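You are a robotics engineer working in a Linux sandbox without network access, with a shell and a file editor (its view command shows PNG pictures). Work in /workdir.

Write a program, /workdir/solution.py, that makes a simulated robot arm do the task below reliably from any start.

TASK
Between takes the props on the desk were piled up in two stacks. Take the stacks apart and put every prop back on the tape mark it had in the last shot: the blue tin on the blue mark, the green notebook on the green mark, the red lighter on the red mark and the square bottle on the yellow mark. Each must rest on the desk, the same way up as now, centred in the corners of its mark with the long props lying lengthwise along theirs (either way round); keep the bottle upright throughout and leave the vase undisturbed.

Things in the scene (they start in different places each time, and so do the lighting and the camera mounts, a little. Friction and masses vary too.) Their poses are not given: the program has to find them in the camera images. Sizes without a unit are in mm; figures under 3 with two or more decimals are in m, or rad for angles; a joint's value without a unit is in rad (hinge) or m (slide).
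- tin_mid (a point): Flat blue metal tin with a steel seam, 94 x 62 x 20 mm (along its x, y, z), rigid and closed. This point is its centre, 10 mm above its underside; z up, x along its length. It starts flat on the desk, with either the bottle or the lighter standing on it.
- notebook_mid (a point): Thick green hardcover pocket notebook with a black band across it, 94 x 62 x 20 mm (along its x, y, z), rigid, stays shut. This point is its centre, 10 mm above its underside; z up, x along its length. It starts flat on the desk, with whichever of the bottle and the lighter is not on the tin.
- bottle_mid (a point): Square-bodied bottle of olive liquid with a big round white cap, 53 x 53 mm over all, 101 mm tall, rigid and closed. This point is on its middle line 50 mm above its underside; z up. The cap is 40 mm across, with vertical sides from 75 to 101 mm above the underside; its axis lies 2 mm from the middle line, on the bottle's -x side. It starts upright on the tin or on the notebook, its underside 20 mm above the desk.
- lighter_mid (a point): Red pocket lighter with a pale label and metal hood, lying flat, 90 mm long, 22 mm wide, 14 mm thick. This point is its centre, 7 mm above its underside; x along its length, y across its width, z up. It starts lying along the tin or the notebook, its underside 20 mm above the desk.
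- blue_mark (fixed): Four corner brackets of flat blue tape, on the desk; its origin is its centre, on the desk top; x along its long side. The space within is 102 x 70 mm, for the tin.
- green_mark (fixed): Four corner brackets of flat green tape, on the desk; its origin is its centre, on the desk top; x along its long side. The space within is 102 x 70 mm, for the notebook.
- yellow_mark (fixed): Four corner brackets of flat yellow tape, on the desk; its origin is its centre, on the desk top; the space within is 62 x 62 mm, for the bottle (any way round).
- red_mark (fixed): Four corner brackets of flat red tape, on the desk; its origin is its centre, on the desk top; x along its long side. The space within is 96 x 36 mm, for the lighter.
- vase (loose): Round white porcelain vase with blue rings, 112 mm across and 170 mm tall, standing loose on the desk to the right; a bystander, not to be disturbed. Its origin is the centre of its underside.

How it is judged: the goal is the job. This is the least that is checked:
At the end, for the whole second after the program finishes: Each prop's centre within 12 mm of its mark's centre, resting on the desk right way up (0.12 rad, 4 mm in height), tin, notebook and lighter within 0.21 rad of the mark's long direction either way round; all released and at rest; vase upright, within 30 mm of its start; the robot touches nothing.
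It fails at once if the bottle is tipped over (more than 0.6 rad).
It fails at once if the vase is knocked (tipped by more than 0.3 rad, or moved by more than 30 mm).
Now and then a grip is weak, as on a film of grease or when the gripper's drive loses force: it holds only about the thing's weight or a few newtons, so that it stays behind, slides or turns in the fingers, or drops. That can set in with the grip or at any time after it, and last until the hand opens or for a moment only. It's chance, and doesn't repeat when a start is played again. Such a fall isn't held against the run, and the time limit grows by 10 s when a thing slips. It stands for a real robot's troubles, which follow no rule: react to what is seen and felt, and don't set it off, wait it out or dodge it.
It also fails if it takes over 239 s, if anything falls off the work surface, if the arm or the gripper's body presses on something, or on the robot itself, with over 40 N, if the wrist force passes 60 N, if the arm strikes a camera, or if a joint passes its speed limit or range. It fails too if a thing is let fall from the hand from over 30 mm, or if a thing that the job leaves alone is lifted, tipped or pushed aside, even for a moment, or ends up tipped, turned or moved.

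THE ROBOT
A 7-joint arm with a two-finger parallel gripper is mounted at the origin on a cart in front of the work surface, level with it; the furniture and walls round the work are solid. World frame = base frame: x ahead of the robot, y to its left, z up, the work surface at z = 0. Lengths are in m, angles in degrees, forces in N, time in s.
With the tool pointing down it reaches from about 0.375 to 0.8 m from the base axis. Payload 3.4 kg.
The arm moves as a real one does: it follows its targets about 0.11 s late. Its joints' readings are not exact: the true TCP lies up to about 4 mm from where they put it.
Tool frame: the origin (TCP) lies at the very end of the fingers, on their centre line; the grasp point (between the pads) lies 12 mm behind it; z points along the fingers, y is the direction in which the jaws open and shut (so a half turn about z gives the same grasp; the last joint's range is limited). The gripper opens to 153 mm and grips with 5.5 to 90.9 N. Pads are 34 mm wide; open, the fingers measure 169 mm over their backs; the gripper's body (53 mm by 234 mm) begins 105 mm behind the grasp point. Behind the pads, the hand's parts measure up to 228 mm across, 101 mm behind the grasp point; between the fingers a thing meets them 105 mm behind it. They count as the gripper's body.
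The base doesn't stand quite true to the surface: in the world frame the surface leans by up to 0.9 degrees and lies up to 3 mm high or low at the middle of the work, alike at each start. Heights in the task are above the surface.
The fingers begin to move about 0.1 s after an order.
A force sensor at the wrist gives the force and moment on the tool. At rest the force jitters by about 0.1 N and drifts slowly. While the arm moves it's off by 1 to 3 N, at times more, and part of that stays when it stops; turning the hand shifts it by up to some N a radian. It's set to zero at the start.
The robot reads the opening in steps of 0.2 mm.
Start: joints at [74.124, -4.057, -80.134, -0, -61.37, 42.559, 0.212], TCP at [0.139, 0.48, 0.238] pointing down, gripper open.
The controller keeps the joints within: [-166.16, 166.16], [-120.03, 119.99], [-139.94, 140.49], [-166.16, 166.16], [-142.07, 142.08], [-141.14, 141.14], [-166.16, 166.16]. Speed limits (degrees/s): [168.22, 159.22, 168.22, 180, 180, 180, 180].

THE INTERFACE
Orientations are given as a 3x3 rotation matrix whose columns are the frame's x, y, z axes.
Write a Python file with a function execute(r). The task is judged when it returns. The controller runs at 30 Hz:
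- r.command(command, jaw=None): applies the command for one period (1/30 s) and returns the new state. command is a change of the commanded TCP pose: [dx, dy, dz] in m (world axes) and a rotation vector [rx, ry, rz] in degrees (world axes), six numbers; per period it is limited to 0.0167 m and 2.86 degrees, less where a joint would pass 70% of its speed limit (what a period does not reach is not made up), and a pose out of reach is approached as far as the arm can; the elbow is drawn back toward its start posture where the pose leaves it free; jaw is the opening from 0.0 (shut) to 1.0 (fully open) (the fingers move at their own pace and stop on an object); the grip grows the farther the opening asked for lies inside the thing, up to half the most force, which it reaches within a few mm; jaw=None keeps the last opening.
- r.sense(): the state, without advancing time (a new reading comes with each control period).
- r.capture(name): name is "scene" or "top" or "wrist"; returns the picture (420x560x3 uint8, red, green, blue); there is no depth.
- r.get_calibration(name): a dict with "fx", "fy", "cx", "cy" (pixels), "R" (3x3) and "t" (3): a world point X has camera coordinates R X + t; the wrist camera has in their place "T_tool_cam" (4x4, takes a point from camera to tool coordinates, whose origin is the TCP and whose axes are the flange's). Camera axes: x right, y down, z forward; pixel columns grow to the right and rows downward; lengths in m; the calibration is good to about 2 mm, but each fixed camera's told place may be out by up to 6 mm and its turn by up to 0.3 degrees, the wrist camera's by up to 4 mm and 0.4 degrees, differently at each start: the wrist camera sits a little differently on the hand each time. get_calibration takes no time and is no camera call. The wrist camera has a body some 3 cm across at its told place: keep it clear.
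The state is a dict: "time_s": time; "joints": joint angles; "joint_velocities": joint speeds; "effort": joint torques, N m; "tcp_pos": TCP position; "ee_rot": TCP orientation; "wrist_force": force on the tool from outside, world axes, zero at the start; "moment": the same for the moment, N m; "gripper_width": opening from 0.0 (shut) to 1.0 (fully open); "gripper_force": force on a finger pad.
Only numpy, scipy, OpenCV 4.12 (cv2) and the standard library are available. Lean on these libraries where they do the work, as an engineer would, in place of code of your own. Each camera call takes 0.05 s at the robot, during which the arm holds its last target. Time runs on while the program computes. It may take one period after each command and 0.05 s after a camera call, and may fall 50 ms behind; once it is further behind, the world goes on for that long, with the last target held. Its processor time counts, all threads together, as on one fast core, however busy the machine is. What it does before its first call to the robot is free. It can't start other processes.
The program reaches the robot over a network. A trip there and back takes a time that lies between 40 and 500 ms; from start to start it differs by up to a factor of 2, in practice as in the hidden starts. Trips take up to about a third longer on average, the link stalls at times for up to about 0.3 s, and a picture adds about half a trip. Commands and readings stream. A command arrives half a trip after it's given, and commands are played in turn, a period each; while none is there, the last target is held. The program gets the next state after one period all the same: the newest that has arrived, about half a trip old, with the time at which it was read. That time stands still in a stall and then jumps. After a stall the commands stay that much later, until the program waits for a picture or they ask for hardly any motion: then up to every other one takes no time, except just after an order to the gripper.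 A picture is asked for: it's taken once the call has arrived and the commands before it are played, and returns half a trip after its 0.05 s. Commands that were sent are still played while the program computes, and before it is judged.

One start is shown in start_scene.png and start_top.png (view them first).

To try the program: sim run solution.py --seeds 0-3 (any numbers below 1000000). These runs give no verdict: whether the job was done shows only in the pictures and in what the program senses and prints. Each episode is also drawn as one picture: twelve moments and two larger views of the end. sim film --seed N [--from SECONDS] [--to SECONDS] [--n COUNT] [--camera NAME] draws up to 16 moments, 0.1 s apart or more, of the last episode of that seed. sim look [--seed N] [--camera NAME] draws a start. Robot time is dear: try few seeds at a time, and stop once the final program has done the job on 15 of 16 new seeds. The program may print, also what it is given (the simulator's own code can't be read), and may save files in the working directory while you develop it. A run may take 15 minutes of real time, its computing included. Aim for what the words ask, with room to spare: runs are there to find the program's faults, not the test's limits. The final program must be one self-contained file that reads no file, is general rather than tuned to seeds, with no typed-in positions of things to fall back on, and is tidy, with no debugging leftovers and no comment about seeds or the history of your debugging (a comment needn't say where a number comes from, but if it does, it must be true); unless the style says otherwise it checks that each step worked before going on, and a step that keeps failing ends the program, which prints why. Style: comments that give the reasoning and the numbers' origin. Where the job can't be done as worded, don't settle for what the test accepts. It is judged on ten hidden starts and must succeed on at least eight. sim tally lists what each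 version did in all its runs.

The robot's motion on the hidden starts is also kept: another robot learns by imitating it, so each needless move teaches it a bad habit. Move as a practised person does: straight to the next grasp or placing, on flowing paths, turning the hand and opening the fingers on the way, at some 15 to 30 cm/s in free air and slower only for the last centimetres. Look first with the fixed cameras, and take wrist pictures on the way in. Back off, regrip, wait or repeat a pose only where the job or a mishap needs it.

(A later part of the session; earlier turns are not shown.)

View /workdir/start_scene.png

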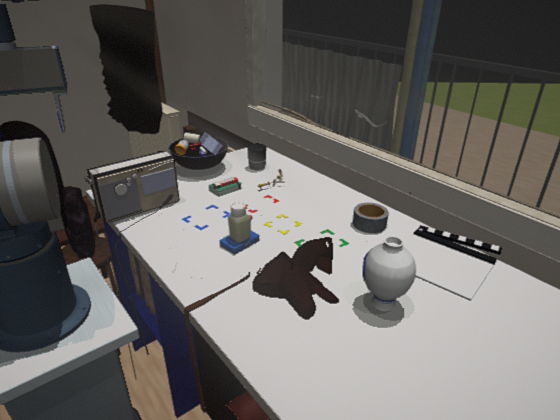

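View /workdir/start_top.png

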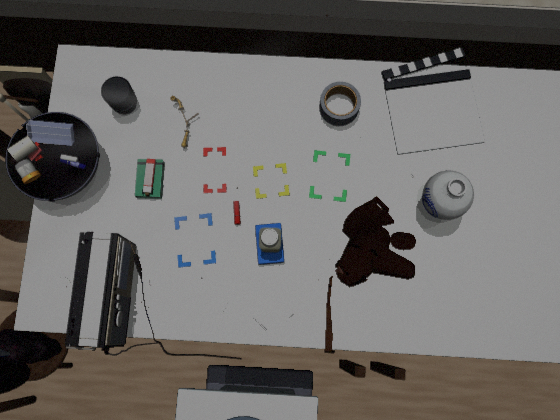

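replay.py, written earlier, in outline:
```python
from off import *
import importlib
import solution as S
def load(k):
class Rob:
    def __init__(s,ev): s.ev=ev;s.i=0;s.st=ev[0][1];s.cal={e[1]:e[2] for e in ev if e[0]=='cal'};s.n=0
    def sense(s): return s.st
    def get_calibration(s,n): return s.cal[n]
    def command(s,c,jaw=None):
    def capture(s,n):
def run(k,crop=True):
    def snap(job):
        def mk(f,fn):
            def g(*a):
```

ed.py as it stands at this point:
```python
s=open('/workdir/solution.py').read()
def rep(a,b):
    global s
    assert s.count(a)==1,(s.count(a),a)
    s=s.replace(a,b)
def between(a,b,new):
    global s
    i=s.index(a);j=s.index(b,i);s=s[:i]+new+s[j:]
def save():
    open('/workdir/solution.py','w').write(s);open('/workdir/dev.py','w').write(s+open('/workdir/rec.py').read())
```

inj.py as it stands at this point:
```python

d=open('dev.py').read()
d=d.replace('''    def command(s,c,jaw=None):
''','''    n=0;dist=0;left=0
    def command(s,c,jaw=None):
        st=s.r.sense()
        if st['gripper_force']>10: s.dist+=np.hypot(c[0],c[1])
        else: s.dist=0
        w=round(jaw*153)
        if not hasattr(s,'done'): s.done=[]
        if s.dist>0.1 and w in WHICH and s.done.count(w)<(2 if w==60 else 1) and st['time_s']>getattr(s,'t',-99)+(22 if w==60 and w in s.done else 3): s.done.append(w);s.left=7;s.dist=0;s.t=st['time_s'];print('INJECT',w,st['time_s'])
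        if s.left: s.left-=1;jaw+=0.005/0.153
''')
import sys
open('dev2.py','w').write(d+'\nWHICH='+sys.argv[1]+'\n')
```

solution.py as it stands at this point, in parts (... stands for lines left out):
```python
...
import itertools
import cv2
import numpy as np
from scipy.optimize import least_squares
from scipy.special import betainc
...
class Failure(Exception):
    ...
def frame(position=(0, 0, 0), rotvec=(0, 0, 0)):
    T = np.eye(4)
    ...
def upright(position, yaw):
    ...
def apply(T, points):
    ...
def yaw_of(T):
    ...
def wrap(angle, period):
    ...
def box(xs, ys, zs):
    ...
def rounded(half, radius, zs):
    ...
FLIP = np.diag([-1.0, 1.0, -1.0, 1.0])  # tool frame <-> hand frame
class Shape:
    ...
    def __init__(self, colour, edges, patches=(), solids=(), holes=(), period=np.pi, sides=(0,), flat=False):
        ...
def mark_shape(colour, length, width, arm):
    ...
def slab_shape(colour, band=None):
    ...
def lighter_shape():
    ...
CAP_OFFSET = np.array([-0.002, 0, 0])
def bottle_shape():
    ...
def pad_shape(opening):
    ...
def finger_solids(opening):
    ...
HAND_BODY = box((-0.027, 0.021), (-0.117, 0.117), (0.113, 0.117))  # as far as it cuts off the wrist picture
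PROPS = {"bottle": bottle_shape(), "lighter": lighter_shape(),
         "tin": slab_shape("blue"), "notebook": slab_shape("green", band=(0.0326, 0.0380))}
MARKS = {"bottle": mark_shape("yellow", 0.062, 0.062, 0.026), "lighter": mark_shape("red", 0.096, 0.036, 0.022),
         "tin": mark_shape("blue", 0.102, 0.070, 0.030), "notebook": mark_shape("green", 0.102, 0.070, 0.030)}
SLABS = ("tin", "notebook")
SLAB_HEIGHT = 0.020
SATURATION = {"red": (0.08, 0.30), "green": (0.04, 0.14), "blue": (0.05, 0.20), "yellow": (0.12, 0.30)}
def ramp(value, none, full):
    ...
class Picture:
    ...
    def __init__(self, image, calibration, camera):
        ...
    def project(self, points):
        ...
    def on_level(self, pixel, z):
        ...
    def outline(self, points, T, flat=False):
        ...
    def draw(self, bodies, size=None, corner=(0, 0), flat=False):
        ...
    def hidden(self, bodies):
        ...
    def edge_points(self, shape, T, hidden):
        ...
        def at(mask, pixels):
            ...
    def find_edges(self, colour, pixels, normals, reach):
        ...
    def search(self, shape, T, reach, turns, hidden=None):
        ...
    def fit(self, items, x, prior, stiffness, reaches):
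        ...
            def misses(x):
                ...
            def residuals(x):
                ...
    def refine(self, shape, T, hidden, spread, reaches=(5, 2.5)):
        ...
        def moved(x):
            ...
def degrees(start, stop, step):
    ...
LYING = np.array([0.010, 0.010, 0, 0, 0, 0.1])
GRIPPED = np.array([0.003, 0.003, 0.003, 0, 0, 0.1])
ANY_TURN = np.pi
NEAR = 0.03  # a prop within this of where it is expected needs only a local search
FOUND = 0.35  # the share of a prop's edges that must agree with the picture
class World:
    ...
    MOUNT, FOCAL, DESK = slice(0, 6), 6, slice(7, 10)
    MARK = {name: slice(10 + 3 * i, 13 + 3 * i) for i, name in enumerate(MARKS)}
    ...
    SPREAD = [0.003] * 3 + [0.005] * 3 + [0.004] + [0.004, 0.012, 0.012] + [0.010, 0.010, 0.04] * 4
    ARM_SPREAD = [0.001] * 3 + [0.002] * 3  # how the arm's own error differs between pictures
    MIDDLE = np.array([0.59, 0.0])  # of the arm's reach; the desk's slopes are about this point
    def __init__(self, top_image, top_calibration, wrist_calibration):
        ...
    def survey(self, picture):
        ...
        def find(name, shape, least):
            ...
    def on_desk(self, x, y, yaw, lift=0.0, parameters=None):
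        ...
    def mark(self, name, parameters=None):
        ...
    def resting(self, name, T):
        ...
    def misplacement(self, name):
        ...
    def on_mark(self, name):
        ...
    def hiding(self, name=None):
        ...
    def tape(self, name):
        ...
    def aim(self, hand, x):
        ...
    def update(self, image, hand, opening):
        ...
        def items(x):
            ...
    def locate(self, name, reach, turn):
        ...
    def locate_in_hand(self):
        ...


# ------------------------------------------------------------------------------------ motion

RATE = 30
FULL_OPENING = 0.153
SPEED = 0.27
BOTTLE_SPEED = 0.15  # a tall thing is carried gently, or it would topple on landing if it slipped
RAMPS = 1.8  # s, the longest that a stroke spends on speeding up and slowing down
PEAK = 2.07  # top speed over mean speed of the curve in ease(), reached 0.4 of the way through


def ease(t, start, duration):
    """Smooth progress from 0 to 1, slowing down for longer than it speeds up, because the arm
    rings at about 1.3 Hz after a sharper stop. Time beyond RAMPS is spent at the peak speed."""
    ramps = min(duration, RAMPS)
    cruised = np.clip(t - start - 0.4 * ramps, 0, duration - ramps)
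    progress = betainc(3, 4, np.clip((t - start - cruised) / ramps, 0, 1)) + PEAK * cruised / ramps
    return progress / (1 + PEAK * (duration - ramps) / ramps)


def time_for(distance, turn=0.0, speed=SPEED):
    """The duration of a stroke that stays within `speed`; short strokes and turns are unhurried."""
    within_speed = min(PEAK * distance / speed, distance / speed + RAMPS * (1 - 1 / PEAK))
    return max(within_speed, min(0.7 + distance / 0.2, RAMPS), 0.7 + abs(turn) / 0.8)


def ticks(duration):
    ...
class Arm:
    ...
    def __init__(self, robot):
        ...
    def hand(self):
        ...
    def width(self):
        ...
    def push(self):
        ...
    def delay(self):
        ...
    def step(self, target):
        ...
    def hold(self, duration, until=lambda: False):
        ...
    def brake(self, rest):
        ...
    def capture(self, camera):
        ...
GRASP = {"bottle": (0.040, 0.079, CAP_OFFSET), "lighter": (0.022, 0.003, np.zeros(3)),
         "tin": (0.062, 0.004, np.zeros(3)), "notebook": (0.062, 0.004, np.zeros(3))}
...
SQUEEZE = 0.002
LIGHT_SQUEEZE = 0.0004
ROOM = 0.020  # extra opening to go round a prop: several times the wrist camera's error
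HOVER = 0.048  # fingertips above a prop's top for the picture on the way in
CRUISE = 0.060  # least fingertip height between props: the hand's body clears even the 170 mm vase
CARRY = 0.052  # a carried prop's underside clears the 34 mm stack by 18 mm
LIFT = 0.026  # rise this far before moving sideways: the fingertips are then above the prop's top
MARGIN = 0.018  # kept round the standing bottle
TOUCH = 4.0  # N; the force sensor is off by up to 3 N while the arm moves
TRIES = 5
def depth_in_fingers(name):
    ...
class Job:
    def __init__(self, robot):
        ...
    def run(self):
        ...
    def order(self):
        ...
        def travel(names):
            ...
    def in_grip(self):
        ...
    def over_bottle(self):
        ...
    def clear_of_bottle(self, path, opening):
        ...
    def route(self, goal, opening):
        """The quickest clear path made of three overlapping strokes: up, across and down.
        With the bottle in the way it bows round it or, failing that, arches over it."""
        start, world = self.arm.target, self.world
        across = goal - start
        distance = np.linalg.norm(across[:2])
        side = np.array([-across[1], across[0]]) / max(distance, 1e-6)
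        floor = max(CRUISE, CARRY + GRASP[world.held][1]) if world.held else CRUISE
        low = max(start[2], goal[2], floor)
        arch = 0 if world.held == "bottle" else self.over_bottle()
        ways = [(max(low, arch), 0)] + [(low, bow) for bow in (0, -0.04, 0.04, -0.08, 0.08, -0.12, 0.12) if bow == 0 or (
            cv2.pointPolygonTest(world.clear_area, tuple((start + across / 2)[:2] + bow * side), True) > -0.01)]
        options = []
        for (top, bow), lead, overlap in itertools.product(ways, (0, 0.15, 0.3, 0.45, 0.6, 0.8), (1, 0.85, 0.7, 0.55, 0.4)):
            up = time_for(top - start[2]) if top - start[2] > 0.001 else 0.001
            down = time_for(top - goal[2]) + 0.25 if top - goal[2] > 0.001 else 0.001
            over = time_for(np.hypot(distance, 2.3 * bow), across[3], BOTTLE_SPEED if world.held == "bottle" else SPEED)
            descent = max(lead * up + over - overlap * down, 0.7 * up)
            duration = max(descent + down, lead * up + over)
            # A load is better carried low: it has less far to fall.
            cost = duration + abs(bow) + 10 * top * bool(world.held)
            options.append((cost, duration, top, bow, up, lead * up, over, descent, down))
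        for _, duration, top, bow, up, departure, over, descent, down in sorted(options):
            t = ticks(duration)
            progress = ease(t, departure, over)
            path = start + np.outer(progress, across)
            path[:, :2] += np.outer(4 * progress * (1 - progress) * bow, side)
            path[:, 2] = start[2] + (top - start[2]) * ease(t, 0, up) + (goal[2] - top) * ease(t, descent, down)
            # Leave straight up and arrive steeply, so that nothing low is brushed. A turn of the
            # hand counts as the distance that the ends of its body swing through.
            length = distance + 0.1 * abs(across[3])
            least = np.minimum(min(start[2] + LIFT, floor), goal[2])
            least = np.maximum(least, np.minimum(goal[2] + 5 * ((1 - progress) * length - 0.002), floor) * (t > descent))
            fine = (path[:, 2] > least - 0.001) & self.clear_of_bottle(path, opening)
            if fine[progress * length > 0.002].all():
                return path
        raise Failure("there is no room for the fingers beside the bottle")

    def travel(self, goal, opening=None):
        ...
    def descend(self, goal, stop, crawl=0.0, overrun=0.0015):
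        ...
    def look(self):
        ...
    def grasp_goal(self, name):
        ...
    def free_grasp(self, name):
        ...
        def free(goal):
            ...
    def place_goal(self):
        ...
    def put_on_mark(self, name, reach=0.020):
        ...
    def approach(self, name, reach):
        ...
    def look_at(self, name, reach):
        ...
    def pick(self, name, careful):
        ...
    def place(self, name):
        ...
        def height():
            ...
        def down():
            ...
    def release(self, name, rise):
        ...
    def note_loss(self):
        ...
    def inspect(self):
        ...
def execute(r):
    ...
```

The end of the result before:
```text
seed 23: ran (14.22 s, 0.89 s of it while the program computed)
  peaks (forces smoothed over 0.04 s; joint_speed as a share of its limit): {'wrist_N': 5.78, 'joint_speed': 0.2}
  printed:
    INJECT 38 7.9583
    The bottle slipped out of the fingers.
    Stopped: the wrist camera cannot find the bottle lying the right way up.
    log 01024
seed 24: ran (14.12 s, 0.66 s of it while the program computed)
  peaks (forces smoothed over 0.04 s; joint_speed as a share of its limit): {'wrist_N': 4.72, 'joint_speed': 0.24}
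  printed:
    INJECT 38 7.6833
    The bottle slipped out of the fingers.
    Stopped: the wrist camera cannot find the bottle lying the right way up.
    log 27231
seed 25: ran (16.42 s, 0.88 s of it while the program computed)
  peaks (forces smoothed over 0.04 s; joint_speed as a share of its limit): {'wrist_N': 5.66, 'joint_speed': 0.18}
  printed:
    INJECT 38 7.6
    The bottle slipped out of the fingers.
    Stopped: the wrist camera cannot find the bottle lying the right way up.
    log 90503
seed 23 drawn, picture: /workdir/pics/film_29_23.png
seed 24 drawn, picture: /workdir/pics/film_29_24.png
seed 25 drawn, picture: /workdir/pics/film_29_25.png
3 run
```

```bash
cd /workdir; rm pics/part*; sim film --seed 23 --from 8.3 --to 9.0 --n 8 --camera wrist;sim film --seed 25 --from 7.9 --to 8.6 --n 8 --camera wrist; python3 - <<'E'
from replay import *
import glob
A=np.vstack([cv2.imread(f) for f in sorted(glob.glob('pics/part_*.png'))])
B=np.hstack([[e[2] for e in load(k) if e[0]=='cap'][-2] for k in ('01024','27231','90503')])[:,:,::-1]
cv2.imwrite('m.png',np.vstack([A,cv2.resize(B,(1200,300))]))
E
```

View /workdir/m.png

```text
picture: /workdir/pics/part_0_23.png
picture: /workdir/pics/part_1_25.png
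```

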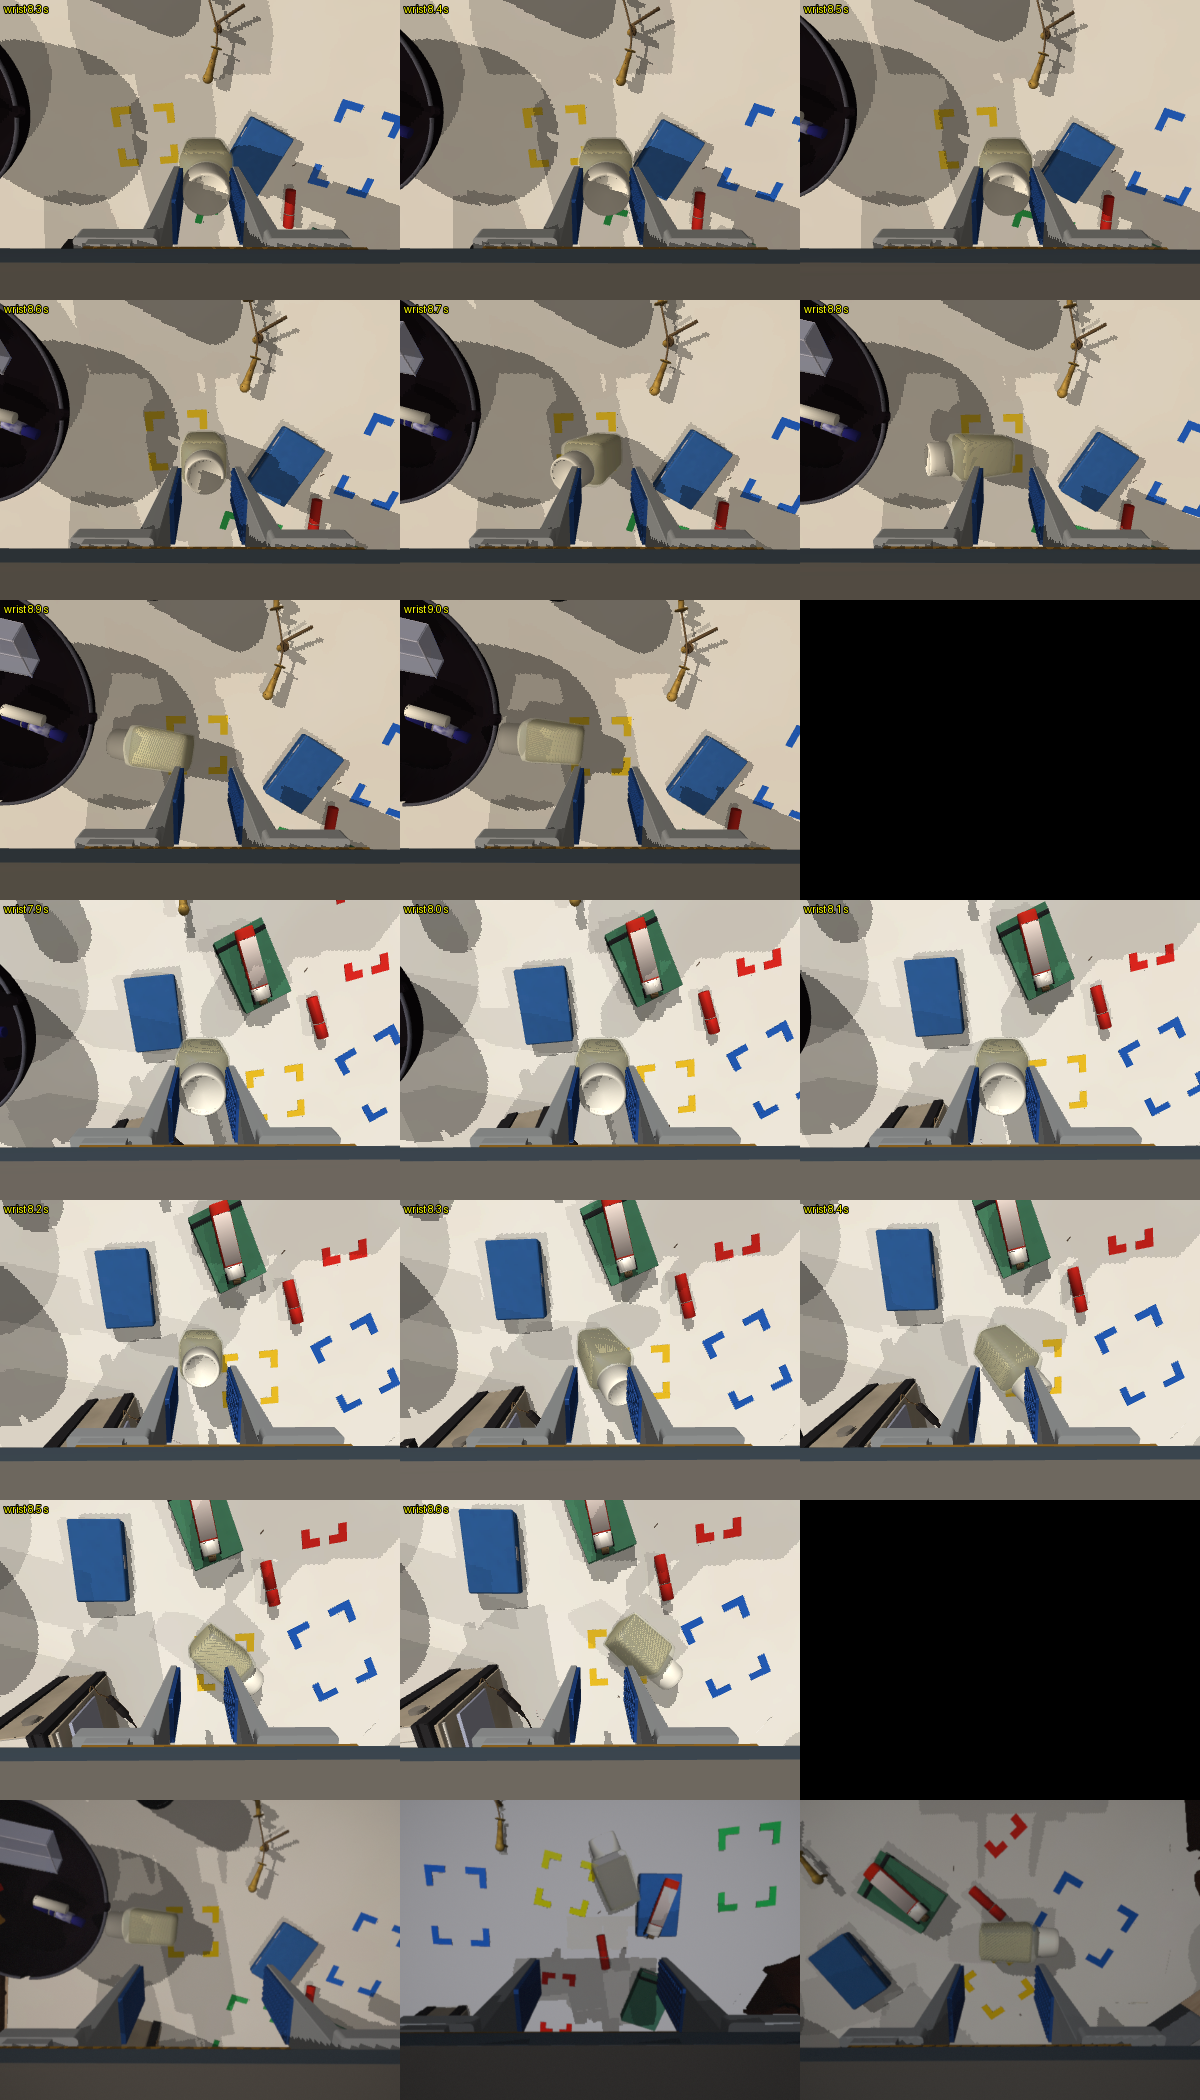

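```bash
cd /workdir; python3 - <<'E'
from ed import *
rep("BOTTLE_SPEED = 0.15  # a tall thing is carried gently, or it would topple on landing if it slipped\n","")
rep(', BOTTLE_SPEED if world.held == "bottle" else SPEED)',")")
between("def time_for(","def ticks",'''def time_for(distance, turn=0.0):
    """The duration of a stroke: long ones cruise at SPEED, short ones and turns are unhurried."""
    cruising = distance / SPEED + RAMPS * (1 - 1 / PEAK)
    return max(min(0.7 + distance / 0.2, cruising), 0.7 + abs(turn) / 0.8)


''')
save()
E
python3 inj.py "(20,60)"; sim run dev2.py --seeds 23-25
```

```text
seed 23: ran (63.4 s, 1.77 s of it while the program computed)
  peaks (forces smoothed over 0.04 s; joint_speed as a share of its limit): {'wrist_N': 15.83, 'joint_speed': 0.31}
  printed:
    in hand bottle 0.94 [0.29 0.14 0.95] 0.5
    touch bottle True True 0.3 0.46 11.4 grip 25.4 39.9 39.4
    INJECT 60 17.6583
    The tin slipped out of the fingers.
    in hand tin 0.93 [0.23 0.27 0.03] -0.1
    touch tin True True -0.3 0.47 29.1 grip 21.3 62.1 61.5
    INJECT 20 34.7833
    The lighter slipped out of the fingers.
    in hand lighter 0.96 [-0.4   0.31 -1.74] -0.1
    touch lighter True True -0.4 0.47 49.7 grip 25.8 21.6 21.1
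    INJECT 60 56.7917
    The notebook slipped out of the fingers.
    ('bottle', [-0.3, 0.4, 0.0]) ('lighter', [-0.4, -0.1, 0.1]) ('tin', [-0.4, 0.7, 0.1]) ('notebook', [0.3, 2.8, 0.4])
    All four props are on their marks.
    log 01024
seed 24: ran (61.08 s, 1.39 s of it while the program computed)
  peaks (forces smoothed over 0.04 s; joint_speed as a share of its limit): {'wrist_N': 29.1, 'joint_speed': 0.32}
  printed:
    in hand bottle 0.66 [0.19 0.37 0.3 ] -0.3
    touch bottle True True -3.4 0.49 13.2 grip 17.6 40.1 39.4
    in hand lighter 0.95 [-0.4   0.02 -1.07] 0.3
    touch lighter True True -1.7 0.51 24.6 grip 15.5 21.8 21.4
    INJECT 60 30.325
    The notebook slipped out of the fingers.
    in hand notebook 0.94 [ 0.72 -0.1   2.35] -0.3
    touch notebook True True 1.1 0.49 44.2 grip 22.6 62.1 61.5
    INJECT 60 52.35
    in hand tin 0.91 [-0.5 -0.2 -0.2] 0.7
    touch tin True True -4.4 0.49 56.2 grip 2.6 64.4 64.4
    ('bottle', [0.3, 0.1, 0.2]) ('lighter', [-0.1, -0.1, 0.0]) ('tin', [3.4, 0.6, 0.5]) ('notebook', [-0.7, 1.2, 0.0])
    All four props are on their marks.
    log 27231
seed 25: ran (48.18 s, 1.81 s of it while the program computed)
  peaks (forces smoothed over 0.04 s; joint_speed as a share of its limit): {'wrist_N': 17.44, 'joint_speed': 0.26}
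  printed:
    in hand bottle 0.95 [-0.42  0.16  1.35] 0.2
    touch bottle True True -1.4 0.51 12.1 grip 25.2 39.9 39.4
    INJECT 60 18.2417
    The tin slipped out of the fingers.
    in hand tin 0.73 [-0.67  0.1  -0.62] -0.1
    touch tin True True 2.6 0.52 35.3 grip 19.7 61.9 61.5
    INJECT 20 41.4667
    The lighter slipped out of the fingers.
    Stopped: the wrist camera cannot find the lighter lying the right way up.
    log 90503
seed 23 drawn, picture: /workdir/pics/film_32_23.png
seed 24 drawn, picture: /workdir/pics/film_32_24.png
seed 25 drawn, picture: /workdir/pics/film_32_25.png
3 run
```

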